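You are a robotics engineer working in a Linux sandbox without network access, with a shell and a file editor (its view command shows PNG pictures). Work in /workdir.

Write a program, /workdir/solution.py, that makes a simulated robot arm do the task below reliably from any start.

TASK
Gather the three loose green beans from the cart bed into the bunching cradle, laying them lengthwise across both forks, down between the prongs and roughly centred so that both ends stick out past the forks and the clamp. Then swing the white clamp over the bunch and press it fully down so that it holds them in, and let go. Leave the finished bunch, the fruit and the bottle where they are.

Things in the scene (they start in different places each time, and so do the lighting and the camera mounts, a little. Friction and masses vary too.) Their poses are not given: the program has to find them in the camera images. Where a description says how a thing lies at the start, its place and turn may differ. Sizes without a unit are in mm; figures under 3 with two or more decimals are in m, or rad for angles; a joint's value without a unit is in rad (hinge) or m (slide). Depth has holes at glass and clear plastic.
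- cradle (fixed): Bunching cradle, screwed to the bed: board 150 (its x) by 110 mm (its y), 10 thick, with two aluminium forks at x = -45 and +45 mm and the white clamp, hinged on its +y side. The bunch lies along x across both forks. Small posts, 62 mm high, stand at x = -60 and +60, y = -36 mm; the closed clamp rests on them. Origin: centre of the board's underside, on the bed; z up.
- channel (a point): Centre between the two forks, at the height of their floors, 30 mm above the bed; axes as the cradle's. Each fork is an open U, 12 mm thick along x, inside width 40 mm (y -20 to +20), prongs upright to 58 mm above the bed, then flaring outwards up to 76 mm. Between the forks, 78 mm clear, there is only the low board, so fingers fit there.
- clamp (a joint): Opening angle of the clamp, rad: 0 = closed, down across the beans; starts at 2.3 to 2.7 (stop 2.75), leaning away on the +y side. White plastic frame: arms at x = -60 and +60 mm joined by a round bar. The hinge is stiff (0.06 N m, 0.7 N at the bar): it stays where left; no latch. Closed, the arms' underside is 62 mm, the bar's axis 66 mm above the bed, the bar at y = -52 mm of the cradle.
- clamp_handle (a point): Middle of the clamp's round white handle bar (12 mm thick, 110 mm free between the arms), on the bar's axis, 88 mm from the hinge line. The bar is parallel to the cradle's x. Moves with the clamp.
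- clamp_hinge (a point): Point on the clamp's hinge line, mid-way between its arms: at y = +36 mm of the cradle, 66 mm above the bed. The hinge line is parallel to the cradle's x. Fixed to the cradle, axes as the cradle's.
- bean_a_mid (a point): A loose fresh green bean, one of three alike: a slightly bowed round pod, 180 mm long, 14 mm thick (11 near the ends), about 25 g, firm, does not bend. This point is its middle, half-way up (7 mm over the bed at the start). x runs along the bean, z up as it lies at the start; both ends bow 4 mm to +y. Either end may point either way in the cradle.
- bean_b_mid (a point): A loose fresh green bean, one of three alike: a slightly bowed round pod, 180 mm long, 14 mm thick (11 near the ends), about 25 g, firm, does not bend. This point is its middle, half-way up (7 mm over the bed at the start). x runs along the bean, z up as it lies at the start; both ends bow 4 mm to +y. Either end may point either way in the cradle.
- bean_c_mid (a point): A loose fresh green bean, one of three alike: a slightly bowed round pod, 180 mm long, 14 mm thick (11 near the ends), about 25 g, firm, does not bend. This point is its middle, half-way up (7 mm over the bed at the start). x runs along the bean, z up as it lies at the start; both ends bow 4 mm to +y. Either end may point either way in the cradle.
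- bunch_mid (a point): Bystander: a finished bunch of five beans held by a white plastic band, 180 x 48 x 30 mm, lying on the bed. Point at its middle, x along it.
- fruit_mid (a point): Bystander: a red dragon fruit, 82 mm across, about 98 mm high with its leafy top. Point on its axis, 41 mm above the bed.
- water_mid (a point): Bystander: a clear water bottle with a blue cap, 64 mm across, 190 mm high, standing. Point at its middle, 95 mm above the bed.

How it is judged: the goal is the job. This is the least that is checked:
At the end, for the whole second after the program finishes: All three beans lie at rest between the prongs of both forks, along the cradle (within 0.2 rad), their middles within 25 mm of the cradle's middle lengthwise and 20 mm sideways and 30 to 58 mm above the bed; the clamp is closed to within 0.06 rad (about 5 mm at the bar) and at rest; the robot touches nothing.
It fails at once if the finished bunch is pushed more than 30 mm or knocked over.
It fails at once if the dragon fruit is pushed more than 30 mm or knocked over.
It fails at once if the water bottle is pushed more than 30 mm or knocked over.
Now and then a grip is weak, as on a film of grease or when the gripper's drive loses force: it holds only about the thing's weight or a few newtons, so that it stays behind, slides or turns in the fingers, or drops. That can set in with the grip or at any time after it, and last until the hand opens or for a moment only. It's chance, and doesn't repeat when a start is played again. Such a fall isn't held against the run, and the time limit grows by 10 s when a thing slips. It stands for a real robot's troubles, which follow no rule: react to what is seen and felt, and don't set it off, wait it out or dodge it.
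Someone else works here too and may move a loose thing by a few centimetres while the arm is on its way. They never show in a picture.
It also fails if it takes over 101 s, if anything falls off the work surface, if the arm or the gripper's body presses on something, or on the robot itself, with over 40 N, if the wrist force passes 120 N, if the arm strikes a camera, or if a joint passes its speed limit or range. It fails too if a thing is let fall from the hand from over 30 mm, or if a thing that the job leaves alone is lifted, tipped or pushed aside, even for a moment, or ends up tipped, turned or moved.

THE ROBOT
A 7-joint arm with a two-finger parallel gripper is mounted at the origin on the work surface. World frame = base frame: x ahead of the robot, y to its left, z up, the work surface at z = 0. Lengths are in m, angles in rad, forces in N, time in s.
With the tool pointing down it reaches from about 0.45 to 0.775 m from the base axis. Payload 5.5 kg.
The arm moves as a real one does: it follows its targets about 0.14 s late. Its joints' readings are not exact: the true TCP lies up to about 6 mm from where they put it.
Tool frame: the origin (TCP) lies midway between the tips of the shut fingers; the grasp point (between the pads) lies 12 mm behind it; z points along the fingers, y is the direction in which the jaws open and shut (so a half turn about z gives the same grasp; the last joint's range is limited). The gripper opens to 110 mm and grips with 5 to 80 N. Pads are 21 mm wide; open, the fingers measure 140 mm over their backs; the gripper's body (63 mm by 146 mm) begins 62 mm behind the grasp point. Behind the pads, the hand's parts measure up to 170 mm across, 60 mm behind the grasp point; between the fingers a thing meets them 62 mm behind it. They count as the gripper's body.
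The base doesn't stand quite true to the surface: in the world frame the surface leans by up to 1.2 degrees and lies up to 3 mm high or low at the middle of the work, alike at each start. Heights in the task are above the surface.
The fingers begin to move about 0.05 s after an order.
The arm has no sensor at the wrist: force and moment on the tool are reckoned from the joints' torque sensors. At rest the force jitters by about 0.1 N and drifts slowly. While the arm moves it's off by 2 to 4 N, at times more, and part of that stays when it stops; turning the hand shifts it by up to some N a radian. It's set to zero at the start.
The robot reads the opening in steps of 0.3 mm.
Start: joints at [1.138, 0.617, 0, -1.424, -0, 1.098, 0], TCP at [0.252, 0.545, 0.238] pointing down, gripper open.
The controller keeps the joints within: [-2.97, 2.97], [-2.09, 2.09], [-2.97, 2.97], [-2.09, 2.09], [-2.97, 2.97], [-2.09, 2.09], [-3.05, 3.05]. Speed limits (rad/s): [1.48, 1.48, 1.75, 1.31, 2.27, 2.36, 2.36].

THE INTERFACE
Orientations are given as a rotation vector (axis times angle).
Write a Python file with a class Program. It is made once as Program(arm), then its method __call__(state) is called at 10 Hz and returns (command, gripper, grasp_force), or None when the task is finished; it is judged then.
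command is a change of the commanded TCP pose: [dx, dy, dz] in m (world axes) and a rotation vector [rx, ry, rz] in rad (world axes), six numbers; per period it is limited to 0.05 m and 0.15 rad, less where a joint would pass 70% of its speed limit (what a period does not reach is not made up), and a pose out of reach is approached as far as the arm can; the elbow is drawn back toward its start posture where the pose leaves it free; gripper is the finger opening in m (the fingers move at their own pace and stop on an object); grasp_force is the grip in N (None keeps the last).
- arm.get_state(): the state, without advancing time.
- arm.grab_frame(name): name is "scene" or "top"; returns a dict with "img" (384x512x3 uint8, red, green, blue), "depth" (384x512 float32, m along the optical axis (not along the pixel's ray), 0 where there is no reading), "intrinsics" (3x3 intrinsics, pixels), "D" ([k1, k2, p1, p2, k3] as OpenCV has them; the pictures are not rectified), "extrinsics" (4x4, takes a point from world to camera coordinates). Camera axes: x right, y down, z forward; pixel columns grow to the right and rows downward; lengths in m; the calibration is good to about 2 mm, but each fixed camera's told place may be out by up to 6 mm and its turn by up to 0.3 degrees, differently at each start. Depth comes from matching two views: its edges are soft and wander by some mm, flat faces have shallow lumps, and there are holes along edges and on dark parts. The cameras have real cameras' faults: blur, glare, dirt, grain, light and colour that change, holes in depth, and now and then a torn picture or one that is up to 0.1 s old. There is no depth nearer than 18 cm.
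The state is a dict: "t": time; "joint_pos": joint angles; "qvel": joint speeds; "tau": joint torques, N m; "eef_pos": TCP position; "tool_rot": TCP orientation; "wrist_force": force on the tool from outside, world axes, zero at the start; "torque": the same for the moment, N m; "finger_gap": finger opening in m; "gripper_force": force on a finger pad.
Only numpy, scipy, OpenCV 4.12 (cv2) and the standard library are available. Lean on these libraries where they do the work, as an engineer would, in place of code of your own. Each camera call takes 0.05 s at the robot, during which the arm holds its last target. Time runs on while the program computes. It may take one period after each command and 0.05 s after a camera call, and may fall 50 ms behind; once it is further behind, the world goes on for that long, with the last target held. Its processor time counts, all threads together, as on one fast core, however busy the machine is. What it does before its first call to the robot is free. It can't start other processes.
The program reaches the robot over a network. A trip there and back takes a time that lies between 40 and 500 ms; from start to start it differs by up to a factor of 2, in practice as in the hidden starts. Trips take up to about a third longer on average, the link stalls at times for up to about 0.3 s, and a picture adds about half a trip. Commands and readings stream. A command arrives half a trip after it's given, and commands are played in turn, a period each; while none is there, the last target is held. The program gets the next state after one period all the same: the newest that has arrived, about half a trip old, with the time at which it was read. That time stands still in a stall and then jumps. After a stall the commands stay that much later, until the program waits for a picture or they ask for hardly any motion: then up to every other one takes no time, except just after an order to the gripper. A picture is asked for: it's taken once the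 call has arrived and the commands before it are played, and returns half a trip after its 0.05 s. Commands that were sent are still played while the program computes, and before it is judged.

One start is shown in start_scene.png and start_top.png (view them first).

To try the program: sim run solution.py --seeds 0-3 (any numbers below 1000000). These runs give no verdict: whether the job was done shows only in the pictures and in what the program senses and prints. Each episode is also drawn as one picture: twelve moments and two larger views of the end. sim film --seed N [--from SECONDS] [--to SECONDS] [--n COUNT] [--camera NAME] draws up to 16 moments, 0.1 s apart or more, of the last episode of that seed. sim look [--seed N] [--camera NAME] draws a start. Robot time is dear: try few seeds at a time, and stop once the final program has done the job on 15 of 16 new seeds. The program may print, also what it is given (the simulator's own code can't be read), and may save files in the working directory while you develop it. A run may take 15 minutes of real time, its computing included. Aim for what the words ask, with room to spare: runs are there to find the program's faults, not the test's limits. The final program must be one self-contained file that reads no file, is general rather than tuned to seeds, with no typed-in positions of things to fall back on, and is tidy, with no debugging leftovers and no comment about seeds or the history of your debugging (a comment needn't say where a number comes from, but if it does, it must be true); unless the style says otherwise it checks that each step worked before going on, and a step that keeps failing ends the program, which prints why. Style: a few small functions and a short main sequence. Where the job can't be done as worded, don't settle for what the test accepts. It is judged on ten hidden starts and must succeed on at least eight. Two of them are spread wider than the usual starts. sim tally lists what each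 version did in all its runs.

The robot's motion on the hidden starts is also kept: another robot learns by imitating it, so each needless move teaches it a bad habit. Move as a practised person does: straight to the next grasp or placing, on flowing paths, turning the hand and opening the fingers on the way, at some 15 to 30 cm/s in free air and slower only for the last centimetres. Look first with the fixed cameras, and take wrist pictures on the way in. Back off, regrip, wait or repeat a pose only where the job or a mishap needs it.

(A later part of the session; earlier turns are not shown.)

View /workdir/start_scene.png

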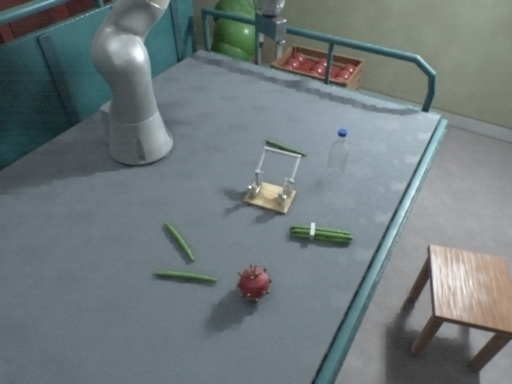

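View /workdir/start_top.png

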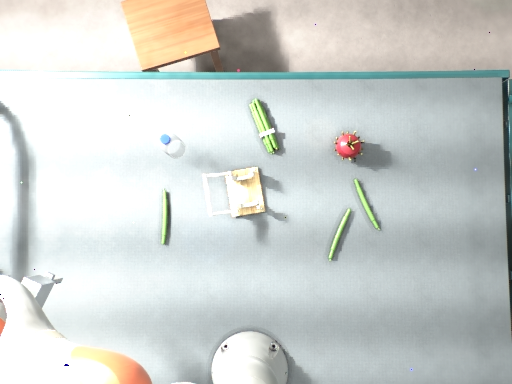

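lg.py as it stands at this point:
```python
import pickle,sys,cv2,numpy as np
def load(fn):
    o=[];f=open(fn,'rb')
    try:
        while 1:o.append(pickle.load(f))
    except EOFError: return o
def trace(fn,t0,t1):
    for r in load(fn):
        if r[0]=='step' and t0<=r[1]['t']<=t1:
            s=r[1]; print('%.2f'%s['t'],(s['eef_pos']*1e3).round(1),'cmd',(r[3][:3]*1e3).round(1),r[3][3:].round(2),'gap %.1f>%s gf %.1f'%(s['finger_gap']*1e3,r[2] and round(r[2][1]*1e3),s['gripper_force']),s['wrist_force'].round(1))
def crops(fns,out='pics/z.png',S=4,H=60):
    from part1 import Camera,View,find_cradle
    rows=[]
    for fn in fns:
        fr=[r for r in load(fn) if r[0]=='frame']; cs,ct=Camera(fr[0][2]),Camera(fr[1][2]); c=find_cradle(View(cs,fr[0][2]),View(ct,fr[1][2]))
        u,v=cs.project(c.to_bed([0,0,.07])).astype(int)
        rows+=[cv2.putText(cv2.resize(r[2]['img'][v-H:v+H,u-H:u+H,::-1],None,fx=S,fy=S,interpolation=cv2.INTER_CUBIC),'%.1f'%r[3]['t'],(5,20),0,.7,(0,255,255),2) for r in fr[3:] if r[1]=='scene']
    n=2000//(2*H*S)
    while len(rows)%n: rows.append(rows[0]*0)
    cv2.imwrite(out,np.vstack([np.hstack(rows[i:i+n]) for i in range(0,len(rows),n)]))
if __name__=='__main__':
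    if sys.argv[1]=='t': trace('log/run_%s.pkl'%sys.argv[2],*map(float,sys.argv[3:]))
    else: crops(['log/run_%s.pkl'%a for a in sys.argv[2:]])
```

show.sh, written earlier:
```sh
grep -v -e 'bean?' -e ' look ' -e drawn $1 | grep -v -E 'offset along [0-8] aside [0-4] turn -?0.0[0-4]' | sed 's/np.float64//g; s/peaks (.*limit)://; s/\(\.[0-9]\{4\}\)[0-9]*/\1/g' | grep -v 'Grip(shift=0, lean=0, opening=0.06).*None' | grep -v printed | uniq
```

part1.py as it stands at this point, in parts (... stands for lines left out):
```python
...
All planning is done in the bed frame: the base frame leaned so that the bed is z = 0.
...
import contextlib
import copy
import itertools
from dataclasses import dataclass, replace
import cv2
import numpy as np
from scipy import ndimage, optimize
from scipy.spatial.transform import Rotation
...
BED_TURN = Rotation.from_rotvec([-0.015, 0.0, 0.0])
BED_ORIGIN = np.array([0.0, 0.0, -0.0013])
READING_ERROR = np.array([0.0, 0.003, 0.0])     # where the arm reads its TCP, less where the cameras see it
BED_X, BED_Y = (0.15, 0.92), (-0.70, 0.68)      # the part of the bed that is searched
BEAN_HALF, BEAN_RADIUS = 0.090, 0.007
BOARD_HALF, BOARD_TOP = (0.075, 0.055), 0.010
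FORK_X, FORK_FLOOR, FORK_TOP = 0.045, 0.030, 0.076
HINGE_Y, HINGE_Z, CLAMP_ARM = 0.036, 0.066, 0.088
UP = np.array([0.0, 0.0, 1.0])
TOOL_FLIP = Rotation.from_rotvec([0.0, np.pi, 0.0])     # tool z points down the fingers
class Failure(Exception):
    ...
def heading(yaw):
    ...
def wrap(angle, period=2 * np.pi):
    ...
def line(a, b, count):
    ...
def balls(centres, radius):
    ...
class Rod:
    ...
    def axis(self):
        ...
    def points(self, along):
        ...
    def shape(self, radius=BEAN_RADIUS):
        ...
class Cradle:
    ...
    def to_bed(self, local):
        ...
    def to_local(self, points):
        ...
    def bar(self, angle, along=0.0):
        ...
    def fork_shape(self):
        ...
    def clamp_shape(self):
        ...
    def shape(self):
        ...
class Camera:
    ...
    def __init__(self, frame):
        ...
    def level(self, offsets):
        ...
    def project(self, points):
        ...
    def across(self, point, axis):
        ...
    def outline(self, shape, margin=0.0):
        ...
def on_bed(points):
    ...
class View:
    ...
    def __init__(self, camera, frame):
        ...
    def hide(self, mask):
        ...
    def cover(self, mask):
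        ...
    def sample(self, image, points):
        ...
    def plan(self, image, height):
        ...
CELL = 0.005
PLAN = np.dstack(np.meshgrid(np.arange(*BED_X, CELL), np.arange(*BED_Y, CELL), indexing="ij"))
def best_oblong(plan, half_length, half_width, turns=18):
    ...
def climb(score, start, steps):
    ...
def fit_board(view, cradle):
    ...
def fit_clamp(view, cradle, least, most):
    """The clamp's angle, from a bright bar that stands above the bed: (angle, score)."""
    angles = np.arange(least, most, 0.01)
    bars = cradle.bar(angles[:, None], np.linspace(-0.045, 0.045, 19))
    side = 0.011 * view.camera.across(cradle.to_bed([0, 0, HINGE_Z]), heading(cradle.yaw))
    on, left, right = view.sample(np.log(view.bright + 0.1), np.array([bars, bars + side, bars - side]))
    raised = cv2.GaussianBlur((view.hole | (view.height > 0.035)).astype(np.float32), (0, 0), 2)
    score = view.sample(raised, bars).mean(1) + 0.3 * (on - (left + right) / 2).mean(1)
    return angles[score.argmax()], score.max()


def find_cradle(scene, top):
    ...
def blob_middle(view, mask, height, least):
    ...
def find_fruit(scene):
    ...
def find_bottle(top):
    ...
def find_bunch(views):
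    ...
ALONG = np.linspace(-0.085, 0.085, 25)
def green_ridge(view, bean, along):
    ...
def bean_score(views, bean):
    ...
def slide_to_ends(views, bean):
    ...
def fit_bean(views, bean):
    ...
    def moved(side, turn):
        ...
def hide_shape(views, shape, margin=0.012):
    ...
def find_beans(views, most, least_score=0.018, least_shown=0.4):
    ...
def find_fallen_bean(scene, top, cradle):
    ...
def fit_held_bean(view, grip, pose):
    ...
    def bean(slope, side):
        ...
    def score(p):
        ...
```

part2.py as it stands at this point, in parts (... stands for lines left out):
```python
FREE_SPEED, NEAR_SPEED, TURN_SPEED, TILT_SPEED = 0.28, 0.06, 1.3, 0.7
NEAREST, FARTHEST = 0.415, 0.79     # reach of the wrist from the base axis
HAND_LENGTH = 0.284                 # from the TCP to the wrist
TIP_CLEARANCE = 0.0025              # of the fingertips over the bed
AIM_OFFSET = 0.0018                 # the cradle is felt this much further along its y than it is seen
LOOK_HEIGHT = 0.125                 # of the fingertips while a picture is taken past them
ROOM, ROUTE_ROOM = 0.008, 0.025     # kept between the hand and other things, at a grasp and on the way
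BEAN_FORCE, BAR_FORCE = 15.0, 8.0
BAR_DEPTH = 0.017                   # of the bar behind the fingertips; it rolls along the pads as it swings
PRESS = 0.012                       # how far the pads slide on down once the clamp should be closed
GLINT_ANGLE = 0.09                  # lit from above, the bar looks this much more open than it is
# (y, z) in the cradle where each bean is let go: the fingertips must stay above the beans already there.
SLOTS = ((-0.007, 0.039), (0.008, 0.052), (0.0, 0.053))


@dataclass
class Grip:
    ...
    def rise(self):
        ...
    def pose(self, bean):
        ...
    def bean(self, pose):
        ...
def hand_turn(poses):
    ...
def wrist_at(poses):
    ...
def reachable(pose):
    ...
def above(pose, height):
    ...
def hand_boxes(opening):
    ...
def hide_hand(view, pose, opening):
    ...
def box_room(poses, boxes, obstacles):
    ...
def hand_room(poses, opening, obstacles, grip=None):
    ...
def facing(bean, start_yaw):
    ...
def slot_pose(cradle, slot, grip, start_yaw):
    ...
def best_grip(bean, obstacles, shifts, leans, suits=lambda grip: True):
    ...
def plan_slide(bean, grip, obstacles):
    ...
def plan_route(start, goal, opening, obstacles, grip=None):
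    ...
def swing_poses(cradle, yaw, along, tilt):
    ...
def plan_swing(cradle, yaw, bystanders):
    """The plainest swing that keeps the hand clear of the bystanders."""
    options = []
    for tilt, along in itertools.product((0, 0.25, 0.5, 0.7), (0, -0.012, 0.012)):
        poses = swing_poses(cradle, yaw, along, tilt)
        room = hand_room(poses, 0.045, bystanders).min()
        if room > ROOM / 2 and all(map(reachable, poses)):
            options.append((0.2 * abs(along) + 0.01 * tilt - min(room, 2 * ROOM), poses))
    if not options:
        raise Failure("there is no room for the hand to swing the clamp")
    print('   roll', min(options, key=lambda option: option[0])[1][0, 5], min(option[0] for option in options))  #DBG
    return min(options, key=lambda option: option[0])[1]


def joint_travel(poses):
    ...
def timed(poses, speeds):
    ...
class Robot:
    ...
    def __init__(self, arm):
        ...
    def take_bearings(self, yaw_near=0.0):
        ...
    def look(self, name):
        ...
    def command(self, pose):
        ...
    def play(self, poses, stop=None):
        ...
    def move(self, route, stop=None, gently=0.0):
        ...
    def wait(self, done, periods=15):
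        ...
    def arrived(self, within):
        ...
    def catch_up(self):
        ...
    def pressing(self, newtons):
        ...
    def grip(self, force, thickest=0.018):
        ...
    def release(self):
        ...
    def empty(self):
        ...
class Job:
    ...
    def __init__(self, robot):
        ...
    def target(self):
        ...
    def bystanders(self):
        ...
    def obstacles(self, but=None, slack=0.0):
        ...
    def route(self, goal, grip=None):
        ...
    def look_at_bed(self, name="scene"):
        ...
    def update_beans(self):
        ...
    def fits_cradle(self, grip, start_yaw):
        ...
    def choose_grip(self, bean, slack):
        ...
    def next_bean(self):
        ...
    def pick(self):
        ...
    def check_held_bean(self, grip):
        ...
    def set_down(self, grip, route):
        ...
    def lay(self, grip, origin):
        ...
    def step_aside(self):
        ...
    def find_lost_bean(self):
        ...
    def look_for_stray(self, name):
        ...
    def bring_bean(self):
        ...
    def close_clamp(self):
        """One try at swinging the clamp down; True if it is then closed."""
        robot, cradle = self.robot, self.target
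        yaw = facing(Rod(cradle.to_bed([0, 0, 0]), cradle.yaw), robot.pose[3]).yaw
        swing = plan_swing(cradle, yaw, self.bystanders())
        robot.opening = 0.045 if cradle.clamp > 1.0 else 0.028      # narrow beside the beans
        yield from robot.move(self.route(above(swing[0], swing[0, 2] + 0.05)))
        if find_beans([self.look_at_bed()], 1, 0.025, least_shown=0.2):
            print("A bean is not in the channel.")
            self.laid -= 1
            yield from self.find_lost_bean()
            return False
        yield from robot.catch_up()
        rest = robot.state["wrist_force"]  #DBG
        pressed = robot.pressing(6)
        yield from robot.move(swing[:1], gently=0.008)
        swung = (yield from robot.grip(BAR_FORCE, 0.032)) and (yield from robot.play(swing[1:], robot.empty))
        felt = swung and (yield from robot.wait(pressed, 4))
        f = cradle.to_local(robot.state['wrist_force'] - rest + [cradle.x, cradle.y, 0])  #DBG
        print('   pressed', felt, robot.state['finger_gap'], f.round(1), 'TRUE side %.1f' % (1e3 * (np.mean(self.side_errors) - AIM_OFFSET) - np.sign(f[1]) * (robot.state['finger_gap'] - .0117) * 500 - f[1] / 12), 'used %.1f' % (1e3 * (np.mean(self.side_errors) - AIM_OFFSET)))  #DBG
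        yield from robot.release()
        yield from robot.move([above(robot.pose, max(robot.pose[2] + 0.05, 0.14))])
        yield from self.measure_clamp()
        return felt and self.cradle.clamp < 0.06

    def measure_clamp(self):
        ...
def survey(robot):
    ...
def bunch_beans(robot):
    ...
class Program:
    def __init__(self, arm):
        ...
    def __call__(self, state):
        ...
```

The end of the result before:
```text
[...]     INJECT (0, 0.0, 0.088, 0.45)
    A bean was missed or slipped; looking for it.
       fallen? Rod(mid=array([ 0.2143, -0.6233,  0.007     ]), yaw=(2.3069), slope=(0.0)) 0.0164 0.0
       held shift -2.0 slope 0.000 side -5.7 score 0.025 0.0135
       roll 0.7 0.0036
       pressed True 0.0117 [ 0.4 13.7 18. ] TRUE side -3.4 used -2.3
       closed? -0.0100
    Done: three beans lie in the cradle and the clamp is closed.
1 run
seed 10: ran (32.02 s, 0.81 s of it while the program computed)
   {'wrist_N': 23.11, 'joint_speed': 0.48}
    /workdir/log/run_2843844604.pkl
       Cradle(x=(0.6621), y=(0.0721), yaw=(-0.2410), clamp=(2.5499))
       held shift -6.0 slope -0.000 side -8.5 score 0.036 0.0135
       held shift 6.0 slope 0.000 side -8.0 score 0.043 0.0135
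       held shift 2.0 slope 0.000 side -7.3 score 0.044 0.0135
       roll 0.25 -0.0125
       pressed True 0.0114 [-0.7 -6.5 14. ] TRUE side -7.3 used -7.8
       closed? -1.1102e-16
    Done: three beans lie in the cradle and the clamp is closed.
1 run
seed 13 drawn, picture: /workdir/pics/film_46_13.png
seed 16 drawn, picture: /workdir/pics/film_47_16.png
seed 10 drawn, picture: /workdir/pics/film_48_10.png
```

```bash
cd /workdir; python3 - <<'E'
def R(a,b):
    global s
    assert a in s,a
    s=s.replace(a,b)
s=open('part1.py').read()
R("from a bright bar that stands","from a bright, colourless bar that stands")
R("score = view.sample(raised, bars).mean(1) +","score = view.sample(raised - 3 * view.green, bars).mean(1) +")
open('part1.py','w').write(s)
E
cat > off9.py <<'E'
from lg import *
import re,glob
exec(re.sub(r'.*#DBG\n','',open('part1.py').read()+open('part2.py').read()))
class A:
    def get_state(s): return s.st
    def grab_frame(s,n): return s.q.pop(0)
for fn in sorted(glob.glob('log/run*')):
    fr=[r for r in load(fn) if r[0]=='frame']
    a=A(); a.st=fr[0][3]; a.q=[fr[0][2],fr[1][2]]; rb=Robot(a); job=Job(rb)
    print(fn[8:],'%.2f'%job.cradle.clamp,*['(%.2f %.2f)'%fit_clamp(View(rb.cameras['scene'],r[2]),job.cradle,-.1,2.75) for r in fr[-4:] if r[1]=='scene'],'bottle',(job.cradle.to_local(job.bottle[0,:3])*1e3).round()[:2])
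E
python3 off9.py
```

```text
1676997793.pkl 2.71 (2.33 0.87) (2.29 0.91) (2.34 0.93) (0.07 1.07) bottle [-15. 266.]
1676998195.pkl 2.43 (2.22 0.91) (2.22 0.96) (2.22 0.92) (0.06 0.93) bottle [135. 131.]
1777672568.pkl 2.53 (2.38 0.89) (2.32 0.88) (2.30 0.87) (0.09 1.11) bottle [ 52. 309.]
1777688940.pkl 2.36 (2.35 0.90) (2.36 0.90) (2.39 0.90) bottle [ 19. 323.]
1777693675.pkl 2.57 (2.47 0.90) (2.44 0.88) (2.43 0.88) (0.08 1.03) bottle [-31. 419.]
1777706801.pkl 2.34 (2.30 0.83) (2.26 0.93) (2.30 0.86) (0.05 1.08) bottle [194. 250.]
1791989336.pkl 2.70 (2.62 0.79) (2.09 0.92) (2.42 0.85) (0.09 0.99) bottle [218. 276.]
1798080915.pkl 2.43 (2.27 0.91) (2.17 0.91) (2.26 0.90) (0.08 1.02) bottle [138. 184.]
1798720393.pkl 2.58 (2.31 0.91) (2.18 0.96) (2.31 0.89) (0.07 1.09) bottle [169. 312.]
1798747686.pkl 2.70 (2.03 0.97) (2.51 0.77) (2.50 0.83) bottle [176. 169.]
2131635052.pkl 2.70 (2.57 0.78) (2.04 0.88) (2.36 0.90) (0.08 0.91) bottle [218. 276.]
2131649907.pkl 2.71 (2.50 0.79) (2.07 0.93) (2.43 0.87) (0.07 0.97) bottle [174. 169.]
2131709986.pkl 2.43 (2.27 0.91) (2.23 0.91) (2.23 0.85) (0.08 1.02) bottle [138. 184.]
2131711770.pkl 2.36 (2.41 0.89) (2.28 0.89) (2.37 0.84) (0.07 1.11) bottle [ 18. 321.]
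2158202649.pkl 2.60 (2.28 0.85) (2.16 0.93) (2.32 0.91) (0.07 1.06) bottle [169. 313.]
2159136539.pkl 2.58 (2.44 0.87) (2.33 0.91) (2.39 0.84) (0.07 0.98) bottle [ 23. 205.]
2159524741.pkl 2.35 (2.38 0.85) (2.37 0.85) (2.42 0.86) (0.09 1.11) bottle [109. 213.]
2163616279.pkl 2.43 (2.33 0.97) (2.35 0.96) (2.33 0.92) (0.06 0.98) bottle [ 86. 258.]
2354403072.pkl 2.32 (2.27 0.85) (1.23 0.92) (1.24 0.91) (0.07 0.99) bottle [ 43. 266.]
2406222767.pkl 2.56 (2.21 0.87) (2.29 0.95) (2.17 0.93) bottle [331. 349.]
2431748533.pkl 2.54 (2.36 0.93) (2.33 0.93) (2.34 0.90) (0.06 1.03) bottle [ 18. 232.]
2543621150.pkl 2.32 (2.34 0.82) (2.29 0.89) (2.38 0.79) (2.30 0.89) bottle [ 43. 266.]
2603597907.pkl 2.56 (2.33 0.89) (0.41 0.85) (0.42 0.83) (0.06 0.96) bottle [331. 349.]
2634446188.pkl 2.59 (2.38 1.01) (2.38 1.02) (2.34 1.01) (2.38 0.97) bottle [ 14. 188.]
2769652685.pkl 2.32 (2.17 0.89) (2.04 0.87) (2.08 0.88) (2.16 0.91) bottle [ 43. 266.]
2816919320.pkl 2.59 (2.38 1.01) (2.34 1.01) (2.34 1.02) (0.07 1.02) bottle [ 14. 188.]
2843844604.pkl 2.55 (2.47 0.85) (2.33 0.89) (2.44 0.89) (0.07 0.98) bottle [ 23. 205.]
```

```bash
cd /workdir; python3 - <<'E'
def R(a,b):
    global s
    assert a in s,a
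    s=s.replace(a,b)
s=open('part2.py').read()
R("GLINT_ANGLE = 0.09 ","GLINT_ANGLE = 0.07 ")
R('''clear of the bystanders."""
    options = []''','''clear of the bystanders: (poses, opening before the grip)."""
    options = []''')
R('''        room = hand_room(poses, 0.045, bystanders).min()
''','''        opening = 0.045 if cradle.clamp > 1.0 and tilt < 0.4 else 0.028     # narrow beside the beans or a bystander
        room = hand_room(poses, opening, bystanders).min()
''')
R("min(room, 2 * ROOM), poses))","min(room, 2 * ROOM), poses, opening))")
R("    return min(options, key=lambda option: option[0])[1]\n","    return min(options, key=lambda option: option[0])[1:]\n")
R("        swing = plan_swing(cradle, yaw, self.bystanders())\n        robot.opening = 0.045 if cradle.clamp > 1.0 else 0.028      # narrow beside the beans\n","        swing, robot.opening = plan_swing(cradle, yaw, self.bystanders())\n")
open('part2.py','w').write(s)
E
cat part1.py part2.py logtail.py > dev.py; sim run dev.py --seeds 17-24 > out.txt; sh show.sh out.txt
```

```text
seed 17: ran (31.85 s, 0.83 s of it while the program computed)
   {'wrist_N': 15.52, 'joint_speed': 0.49}
    /workdir/log/run_2917585969.pkl
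       Cradle(x=(0.5460), y=(-0.0172), yaw=(-0.0906), clamp=(2.3999))
       held shift 0.0 slope -0.000 side 0.5 score 0.040 0.0135
       held shift 0.0 slope 0.000 side -5.0 score 0.039 0.0135
       held shift 0.0 slope 0.032 side -3.4 score 0.043 0.0135
       roll 0.0 -0.016
       pressed True 0.0117 [-0.6 -8.1 15. ] TRUE side -3.1 used -3.8
       closed? -8.3266e-17
    Done: three beans lie in the cradle and the clamp is closed.
seed 18: ran (31.91 s, 0.88 s of it while the program computed)
   {'wrist_N': 24.64, 'joint_speed': 0.37}; upsets: ['bean_a was moved 35 mm at 1.8 s']
    /workdir/log/run_2917611419.pkl
       Cradle(x=(0.5916), y=(0.0567), yaw=(-0.2948), clamp=(2.6099))
       offset along 36 aside 10 turn 0.02
       held shift 4.0 slope -0.035 side 3.1 score 0.067 0.0135
       held shift 0.0 slope 0.000 side -3.0 score 0.067 0.0135
       held shift 2.0 slope -0.082 side -0.9 score 0.066 0.0135
       roll 0.0 -0.016
       pressed True 0.0130 [ 1.6 15.7 17.2] TRUE side -4.0 used -2.0
       closed? 0.0199
    Done: three beans lie in the cradle and the clamp is closed.
seed 19: ran (36.73 s, 0.93 s of it while the program computed)
   {'wrist_N': 23.39, 'joint_speed': 0.7}
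    /workdir/log/run_2917572424.pkl
       Cradle(x=(0.4457), y=(-0.0709), yaw=(-0.3019), clamp=(2.4199))
       held shift 6.0 slope 0.000 side 2.3 score 0.065 0.0135
       held shift 0.0 slope 0.002 side 3.1 score 0.063 0.0135
       Grip(shift=0, lean=-0.6, opening=0.06) [ 0.612 -0.204  0.008  0.326 -0.6    0.   ] [ 0.573 -0.196  0.008  0.326 -0.6    0.   ]
       RESYNC [-0.0105  0.0202 -0.0052]
       offset along 0 aside 6 turn -0.03
       held shift -2.0 slope 0.024 side 2.3 score 0.063 0.0135
       roll 0.0 -0.016
       pressed True 0.0117 [ 0.2 -3.2 15. ] TRUE side 0.4 used 0.1
       closed? -8.3266e-17
    Done: three beans lie in the cradle and the clamp is closed.
seed 20: ran (30.0 s, 0.88 s of it while the program computed)
   {'wrist_N': 23.44, 'joint_speed': 0.52}; upsets: ['bean_a was moved 26 mm at 15.8 s']
    /workdir/log/run_2917584607.pkl
       Cradle(x=(0.4330), y=(0.1001), yaw=(0.0082), clamp=(2.4699))
       held shift 0.0 slope -0.000 side 6.7 score 0.058 0.0135
       held shift 0.0 slope 0.001 side -5.6 score 0.060 0.0137
       offset along 16 aside 23 turn -0.02
       held shift 0.0 slope -0.002 side 1.2 score 0.058 0.0135
       roll 0.0 -0.016
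       pressed True 0.0132 [ 0.1 16.9 17.3] TRUE side -3.4 used -1.2
       closed? 0.0099
    Done: three beans lie in the cradle and the clamp is closed.
seed 21: ran (2.88 s, 0.28 s of it while the program computed)
   {'wrist_N': 0.03, 'joint_speed': 0.0}
    /workdir/log/run_2943019428.pkl
    Stopped: the cradle is not to be seen
seed 22: ran (29.26 s, 0.79 s of it while the program computed)
   {'wrist_N': 24.06, 'joint_speed': 0.46}
    /workdir/log/run_2943015179.pkl
       Cradle(x=(0.5619), y=(-0.0440), yaw=(0.1050), clamp=(2.5199))
       held shift 10.0 slope -0.000 side -2.0 score 0.039 0.0135
       held shift 4.0 slope -0.000 side -6.5 score 0.041 0.0135
       held shift 0.0 slope -0.000 side -2.8 score 0.054 0.0135
       roll 0.0 -0.016
       pressed True 0.0119 [  1.8 -15.   12.4] TRUE side -3.3 used -4.7
       closed? -0.0100
    Done: three beans lie in the cradle and the clamp is closed.
seed 23: ran (30.99 s, 0.81 s of it while the program computed)
   {'wrist_N': 23.94, 'joint_speed': 0.51}; upsets: ['bean_a was moved 27 mm at 8.2 s']
    /workdir/log/run_2943616035.pkl
       Cradle(x=(0.6461), y=(0.0564), yaw=(-0.2731), clamp=(2.6099))
       held shift 6.0 slope -0.004 side -1.8 score 0.063 0.0135
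       offset along 18 aside 19 turn -0.00
       Grip(shift=0, lean=-0.2, opening=0.06) [ 0.626 -0.228  0.005 -1.79  -0.2    0.   ] None
       held shift 12.0 slope -0.004 side -7.9 score 0.064 0.0135
       held shift -2.0 slope -0.000 side -5.2 score 0.068 0.0135
       roll 0.25 -0.0135
       pressed True 0.0117 [ 0.4 -1.  18.9] TRUE side -5.4 used -5.5
       closed? 0.0199
    Done: three beans lie in the cradle and the clamp is closed.
seed 24: ran (31.6 s, 0.87 s of it while the program computed)
   {'wrist_N': 18.05, 'joint_speed': 0.52}; upsets: ['bean_a was moved 35 mm at 1.2 s']
    /workdir/log/run_2947789225.pkl
       Cradle(x=(0.4746), y=(-0.0881), yaw=(0.0105), clamp=(2.5499))
       offset along 12 aside 34 turn 0.02
    A bean was missed or slipped; looking for it.
       held shift 10.0 slope -0.019 side 8.5 score 0.056 0.0135
       held shift 0.0 slope 0.000 side 3.2 score 0.055 0.0135
       held shift 6.0 slope -0.007 side 5.6 score 0.054 0.0135
       roll 0.0 -0.016
       pressed True 0.0117 [ 0.7  1.  14.5] TRUE side 2.4 used 2.5
       closed? -0.0100
    Done: three beans lie in the cradle and the clamp is closed.
8 run
```

```bash
cd /workdir; python3 - <<'E'
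from lg import *
from part1 import *
fr=[r[2] for r in load('log/run_2943019428.pkl') if r[0]=='frame']
cs=Camera(fr[0]); v=View(cs,fr[0]); p=best_oblong(v.plan(v.wood,.01),*BOARD_HALF); print(p,fit_board(v,Cradle(*p)))
cv2.imwrite('pics/z.png',np.hstack([fr[0]['img'][:,:,::-1],fr[1]['img'][:,:,::-1],cv2.applyColorMap((v.wood*500).astype(np.uint8),cv2.COLORMAP_TURBO)]))
for r in load('log/run_2917572424.pkl'):
    if r[0]=='step' and 15.5<r[1]['t']<26: print('%.1f'%r[1]['t'],r[3].round(3),r[1]['joint_pos'].round(2),(abs(r[1]['qvel'])/[1.48,1.48,1.75,1.31,2.27,2.36,2.36]).round(1)) if int(r[1]['t']*10)%2 else 0
E
python3 lg.py t 2947789225 3 9 | cut -c1-130 | awk 'NR%2'
```

View /workdir/pics/z.png

```text
[ 0.725     -0.31       1.3962634] (Cradle(x=np.float64(0.7591578053218393), y=np.float64(-0.2846783276647477), yaw=np.float64(0.4978892366969176), clamp=0.0), np.float64(0.013520966283977032))
15.6 [ 0.448 -0.063  0.125 -0.302  0.     0.   ] [-0.13  0.55 -0.07 -1.93  0.04  0.66  0.07] [0.3 0.1 0.  0.2 0.  0.  0.2]
15.8 [ 0.448 -0.063  0.123 -0.302  0.     0.   ] [-0.07  0.52 -0.07 -1.96  0.03  0.65  0.14] [0.1 0.  0.  0.1 0.  0.  0.1]
16.2 [ 0.448 -0.063  0.115 -0.302  0.     0.   ] [-0.06  0.52 -0.07 -1.97  0.03  0.65  0.15] [0. 0. 0. 0. 0. 0. 0.]
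16.4 [ 0.448 -0.063  0.081 -0.302  0.     0.   ] [-0.06  0.52 -0.07 -1.97  0.03  0.65  0.15] [0. 0. 0. 0. 0. 0. 0.]
16.6 [ 0.448 -0.063  0.059 -0.302  0.     0.   ] [-0.07  0.55 -0.07 -1.97  0.03  0.62  0.15] [0.  0.2 0.  0.  0.  0.1 0. ]
16.8 [ 0.448 -0.063  0.05  -0.302  0.     0.   ] [-0.07  0.62 -0.06 -1.98  0.04  0.55  0.15] [0.  0.2 0.  0.  0.  0.1 0. ]
17.0 [ 0.448 -0.063  0.048 -0.302  0.     0.   ] [-0.08  0.66 -0.06 -1.98  0.04  0.5   0.15] [0.  0.1 0.  0.  0.  0.1 0. ]
17.2 [ 0.448 -0.063  0.048 -0.302  0.     0.   ] [-0.08  0.68 -0.05 -1.97  0.04  0.49  0.15] [0. 0. 0. 0. 0. 0. 0.]
17.4 [ 0.448 -0.063  0.05  -0.302  0.     0.   ] [-0.08  0.69 -0.05 -1.97  0.04  0.48  0.15] [0. 0. 0. 0. 0. 0. 0.]
17.6 [ 0.451 -0.068  0.073 -0.283 -0.018  0.   ] [-0.08  0.69 -0.05 -1.97  0.04  0.48  0.15] [0. 0. 0. 0. 0. 0. 0.]
17.8 [ 0.462 -0.09   0.101 -0.201 -0.097  0.   ] [-0.08  0.67 -0.05 -1.97  0.03  0.49  0.15] [0.  0.1 0.  0.  0.  0.  0. ]
17.9 [ 0.479 -0.121  0.11  -0.085 -0.207  0.   ] [-0.1   0.62 -0.05 -1.98  0.02  0.51  0.12] [0.1 0.2 0.  0.1 0.1 0.  0.1]
18.2 [ 0.495 -0.152  0.114  0.033 -0.32   0.   ] [-0.17  0.56 -0.02 -2.   -0.01  0.47  0.01] [0.4 0.1 0.1 0.1 0.  0.2 0.3]
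18.4 [ 0.512 -0.183  0.119  0.15  -0.432  0.   ] [-0.32  0.54  0.07 -2.03 -0.01  0.36 -0.18] [0.6 0.  0.3 0.1 0.  0.2 0.5]
18.6 [ 0.527 -0.213  0.123  0.263 -0.539  0.   ] [-0.52  0.55  0.21 -2.03  0.    0.28 -0.39] [0.7 0.1 0.4 0.  0.  0.1 0.4]
18.8 [ 0.536 -0.228  0.125  0.321 -0.595  0.   ] [-0.71  0.59  0.36 -2.02  0.    0.23 -0.56] [0.7 0.2 0.5 0.1 0.  0.1 0.4]
19.0 [ 0.536 -0.23   0.125  0.326 -0.6    0.   ] [-0.92  0.65  0.52 -1.99 -0.01  0.21 -0.73] [0.6 0.3 0.4 0.1 0.1 0.  0.3]
19.7 [ 0.536 -0.23   0.125  0.326 -0.6    0.   ] [-1.05  0.71  0.63 -1.96 -0.02  0.22 -0.86] [0. 0. 0. 0. 0. 0. 0.]
19.9 [ 0.533 -0.21   0.112  0.261 -0.536  0.015] [-1.05  0.71  0.63 -1.96 -0.02  0.22 -0.86] [0. 0. 0. 0. 0. 0. 0.]
20.1 [ 0.561 -0.213  0.08   0.3   -0.574  0.006] [-1.05  0.72  0.63 -1.96 -0.02  0.22 -0.86] [0. 0. 0. 0. 0. 0. 0.]
20.4 [ 0.601 -0.207  0.025  0.326 -0.6    0.   ] [-1.04  0.8   0.63 -1.91 -0.04  0.18 -0.9 ] [0.1 0.4 0.  0.3 0.1 0.1 0.1]
20.5 [ 0.608 -0.205  0.015  0.326 -0.6    0.   ] [-1.03  0.87  0.63 -1.87 -0.05  0.16 -0.93] [0.1 0.4 0.  0.3 0.1 0.1 0.1]
20.6 [ 0.61  -0.204  0.01   0.326 -0.6    0.   ] [-1.01  0.93  0.62 -1.83 -0.06  0.14 -0.95] [0.2 0.4 0.1 0.3 0.  0.1 0.1]
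20.7 [ 0.611 -0.204  0.009  0.326 -0.6    0.   ] [-0.98  0.99  0.61 -1.79 -0.07  0.12 -0.96] [0.2 0.3 0.1 0.3 0.  0.1 0. ]
20.8 [ 0.612 -0.204  0.008  0.326 -0.6    0.   ] [-0.96  1.02  0.6  -1.76 -0.06  0.11 -0.97] [0.2 0.2 0.1 0.2 0.  0.  0. ]
20.9 [ 0.612 -0.204  0.008  0.326 -0.6    0.   ] [-0.94  1.05  0.59 -1.74 -0.06  0.1  -0.98] [0.1 0.1 0.  0.1 0.  0.  0. ]
21.3 [ 0.611 -0.204  0.009  0.326 -0.6    0.   ] [-0.92  1.07  0.58 -1.72 -0.04  0.09 -0.99] [0. 0. 0. 0. 0. 0. 0.]
21.5 [ 0.598 -0.201  0.016  0.326 -0.6    0.   ] [-0.92  1.06  0.58 -1.72 -0.03  0.09 -1.  ] [0. 0. 0. 0. 0. 0. 0.]
21.7 [ 0.578 -0.197  0.017  0.326 -0.6    0.   ] [-0.92  1.06  0.58 -1.73 -0.03  0.09 -1.01] [0.  0.  0.  0.1 0.  0.  0. ]
21.9 [ 0.573 -0.196  0.01   0.326 -0.6    0.   ] [-0.95  1.04  0.59 -1.77 -0.02  0.07 -1.02] [0.1 0.1 0.  0.2 0.  0.1 0. ]
22.0 [ 0.573 -0.196  0.009  0.326 -0.6    0.   ] [-0.96  1.03  0.59 -1.8  -0.02  0.06 -1.03] [0.1 0.  0.  0.2 0.  0.1 0. ]
22.1 [ 0.573 -0.196  0.008  0.326 -0.6    0.   ] [-0.98  1.03  0.6  -1.82 -0.02  0.04 -1.03] [0.1 0.  0.  0.1 0.  0.1 0. ]
22.4 [ 0.573 -0.196  0.008  0.326 -0.6    0.   ] [-0.98  1.04  0.6  -1.84 -0.02  0.03 -1.05] [0. 0. 0. 0. 0. 0. 0.]
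22.5 [ 0.573 -0.196  0.011  0.326 -0.6    0.   ] [-0.98  1.04  0.6  -1.84 -0.02  0.02 -1.05] [0. 0. 0. 0. 0. 0. 0.]
22.6 [ 0.573 -0.196  0.019  0.326 -0.596  0.   ] [-0.98  1.04  0.6  -1.84 -0.02  0.02 -1.05] [0. 0. 0. 0. 0. 0. 0.]
22.7 [ 0.573 -0.196  0.033  0.326 -0.579  0.   ] [-0.98  1.04  0.6  -1.84 -0.02  0.02 -1.05] [0. 0. 0. 0. 0. 0. 0.]
22.8 [ 0.573 -0.196  0.048  0.326 -0.54   0.   ] [-0.98  1.04  0.6  -1.84 -0.02  0.03 -1.05] [0. 0. 0. 0. 0. 0. 0.]
22.9 [ 0.573 -0.196  0.06   0.326 -0.482  0.   ] [-0.98  1.03  0.6  -1.84 -0.01  0.03 -1.05] [0.  0.1 0.  0.  0.  0.  0. ]
23.0 [ 0.573 -0.196  0.07   0.326 -0.415  0.   ] [-0.98  1.01  0.59 -1.84 -0.01  0.05 -1.04] [0.1 0.2 0.  0.  0.1 0.1 0.1]
23.2 [ 0.573 -0.196  0.088  0.326 -0.277  0.   ] [-0.91  0.91  0.54 -1.83  0.03  0.13 -0.99] [0.4 0.4 0.3 0.1 0.1 0.3 0.2]
23.3 [ 0.573 -0.196  0.097  0.326 -0.207  0.   ] [-0.82  0.85  0.46 -1.81  0.05  0.22 -0.94] [0.6 0.3 0.4 0.2 0.1 0.3 0.2]
23.4 [ 0.573 -0.196  0.107  0.326 -0.138  0.   ] [-0.74  0.81  0.38 -1.78  0.06  0.3  -0.89] [0.6 0.3 0.5 0.3 0.  0.4 0.2]
23.5 [ 0.573 -0.196  0.115  0.326 -0.075  0.   ] [-0.65  0.78  0.3  -1.74  0.05  0.4  -0.83] [0.6 0.2 0.4 0.3 0.1 0.4 0.2]
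23.7 [ 0.573 -0.196  0.124  0.326 -0.006  0.   ] [-0.5   0.75  0.17 -1.64  0.01  0.59 -0.72] [0.4 0.  0.3 0.4 0.1 0.4 0.2]
23.9 [ 0.572 -0.196  0.123  0.325  0.     0.   ] [-0.4   0.76  0.09 -1.55 -0.04  0.77 -0.64] [0.2 0.  0.2 0.3 0.1 0.3 0.1]
24.4 [ 0.572 -0.195  0.113  0.321  0.     0.   ] [-0.35  0.77  0.05 -1.49 -0.06  0.88 -0.6 ] [0. 0. 0. 0. 0. 0. 0.]
24.6 [ 0.571 -0.192  0.07   0.305  0.     0.   ] [-0.35  0.77  0.05 -1.49 -0.06  0.88 -0.6 ] [0. 0. 0. 0. 0. 0. 0.]
24.7 [ 0.571 -0.19   0.023  0.296  0.     0.   ] [-0.34  0.79  0.04 -1.49 -0.06  0.86 -0.59] [0.  0.1 0.  0.  0.  0.1 0. ]
24.9 [ 0.571 -0.19   0.005  0.296  0.     0.   ] [-0.33  0.86  0.03 -1.5  -0.06  0.78 -0.58] [0.  0.3 0.  0.  0.  0.2 0. ]
25.1 [ 0.571 -0.19   0.002  0.296  0.     0.   ] [-0.33  0.93  0.03 -1.49 -0.05  0.71 -0.57] [0.  0.2 0.  0.  0.  0.1 0. ]
25.4 [ 0.571 -0.19   0.002  0.296  0.     0.   ] [-0.33  0.96  0.02 -1.49 -0.05  0.69 -0.57] [0. 0. 0. 0. 0. 0. 0.]
25.6 [ 0.571 -0.19   0.002  0.296  0.     0.   ] [-0.32  0.97  0.02 -1.49 -0.05  0.68 -0.57] [0. 0. 0. 0. 0. 0. 0.]
25.8 [ 0.57  -0.19   0.013  0.293  0.     0.   ] [-0.32  0.97  0.02 -1.49 -0.05  0.68 -0.57] [0. 0. 0. 0. 0. 0. 0.]
25.9 [ 0.561 -0.181  0.05   0.248  0.     0.   ] [-0.32  0.97  0.02 -1.49 -0.04  0.68 -0.57] [0. 0. 0. 0. 0. 0. 0.]
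3.08 [342.4 427.9  35.7] cmd [339.3 422.8   4.7] [1.64 0.   0.  ] gap 59.9>60 gf 0.0 [-0.5 -0.2 -1.7]
3.27 [339.5 426.    6.5] cmd [339.3 422.8   2.5] [1.64 0.   0.  ] gap 59.9>60 gf 0.0 [-1.5 -0.5 -0.5]
3.48 [339.2 425.7  -3.5] cmd [339.3 422.8   2.5] [1.64 0.   0.  ] gap 59.9>0 gf 0.0 [-1.  -0.7 -0.1]
3.67 [339.3 425.8  -5. ] cmd [339.3 422.8   4.8] [1.64 0.   0.  ] gap 13.5>0 gf 16.4 [-2.2 -1.2  0.7]
3.88 [339.3 425.7  -4.8] cmd [340.8 417.1  27.3] [1.62 0.   0.  ] gap 13.8>0 gf 3.5 [-1.5 -0.7 -0.5]
4.08 [339.5 424.5   4.6] cmd [349.1 385.5  54.3] [1.52 0.   0.  ] gap 8.4>0 gf 0.7 [-1.4 -0.3 -1.8]
4.27 [343.4 411.4  29.6] cmd [352.2 373.5  60.2] [1.48 0.   0.  ] gap 0.5>28 gf 0.0 [-2.2  2.1  1.3]
4.47 [351.1 383.   49.1] cmd [352.2 373.5  82.4] [1.48 0.   0.  ] gap 12.0>28 gf 0.0 [-0.8 -3.4 -0.5]
4.67 [352.1 377.7  60.1] cmd [352.2 373.5 115.7] [1.48 0.   0.  ] gap 27.8>28 gf 0.0 [-2.9 -1.  -3. ]
4.88 [352.3 378.   88.8] cmd [352.2 373.5 125. ] [1.48 0.   0.  ] gap 28.1>28 gf 0.0 [-1.  -0.4 -0.4]
5.33 [352.2 378.3 117.9] cmd [350.5 379.4 116.2] [1.5 0.  0. ] gap 28.1>60 gf 0.0 [-1.4  0.5 -1.5]
5.53 [351.9 379.8 115.8] cmd [344.1 401.   82.2] [1.59 0.   0.  ] gap 57.9>60 gf 0.0 [-1.  -0.4 -0.5]
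5.73 [348.8 391.1  98.6] cmd [339.5 416.8  38.4] [1.65 0.   0.  ] gap 59.9>60 gf 0.0 [-0.6 -2.1  2.7]
5.93 [342.8 411.1  60.5] cmd [338.9 418.9   9.9] [1.65 0.   0.  ] gap 59.9>60 gf 0.0 [-1.9 -0.5  0.5]
6.12 [339.5 420.5  22.4] cmd [338.9 418.9   3. ] [1.65 0.   0.  ] gap 59.9>60 gf 0.0 [-1.2 -3.3 -0.4]
6.33 [3.388e+02 4.217e+02 4.000e-01] cmd [338.9 418.9   2.5] [1.65 0.   0.  ] gap 59.9>0 gf 0.0 [-1.7 -2.5 -0.5]
6.53 [338.8 421.8  -4.6] cmd [338.9 418.9   2.5] [1.65 0.   0.  ] gap 51.0>0 gf 0.0 [-1.7 -1.9  0.5]
6.73 [338.9 421.8  -5. ] cmd [338.9 418.9   4.7] [1.65 0.   0.  ] gap 13.5>0 gf 15.0 [-2.  -2.   2.6]
6.93 [338.9 421.8  -4.8] cmd [340.4 413.3  27.2] [1.64 0.   0.  ] gap 13.5>0 gf 15.0 [-1.4 -1.8  0.1]
7.13 [339.1 420.8   3.7] cmd [348.6 382.1  54.2] [1.54 0.   0.  ] gap 13.5>0 gf 15.0 [-1.2 -0.3 -2.5]
7.33 [342.9 407.7  29.6] cmd [361.6 333.2  69.5] [1.38 0.   0.  ] gap 13.5>0 gf 15.0 [-1.7  1.1 -1.5]
7.53 [353.4 370.1  52.1] cmd [374.9 283.1  83.9] [1.22 0.   0.  ] gap 13.5>0 gf 15.0 [-1.2  0.8  0.1]
7.73 [366.5 321.4  68. ] cmd [388.2 232.9  98.2] [1.06 0.   0.  ] gap 13.5>0 gf 15.0 [-2.3 -0.2 -1. ]
7.93 [379.8 271.6  83.2] cmd [401.5 182.8 112.6] [0.9 0.  0. ] gap 13.5>0 gf 15.0 [-1.4  0.8 -0.3]
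8.13 [393.1 221.7  98.3] cmd [414.8 132.7 126.9] [0.74 0.   0.  ] gap 13.5>0 gf 15.0 [-2.   1.6 -1.6]
8.33 [406.3 171.8 113.3] cmd [428.1  82.6 141.2] [0.58 0.   0.  ] gap 13.5>0 gf 15.0 [-1.4  2.2 -0.8]
8.53 [419.6 122.  128.4] cmd [441.5  32.1 151.7] [0.41 0.   0.  ] gap 13.5>0 gf 15.0 [-1.2  1.5 -0.8]
8.73 [432.9  72.1 142.6] cmd [454.9 -18.5 147.3] [0.25 0.   0.  ] gap 13.5>0 gf 15.0 [ 0.4  2.2 -0.8]
8.93 [446.4  21.7 149. ] cmd [467.6 -66.4 133.4] [0.1 0.  0. ] gap 13.5>0 gf 15.0 [-1.3  1.7  1.8]
```

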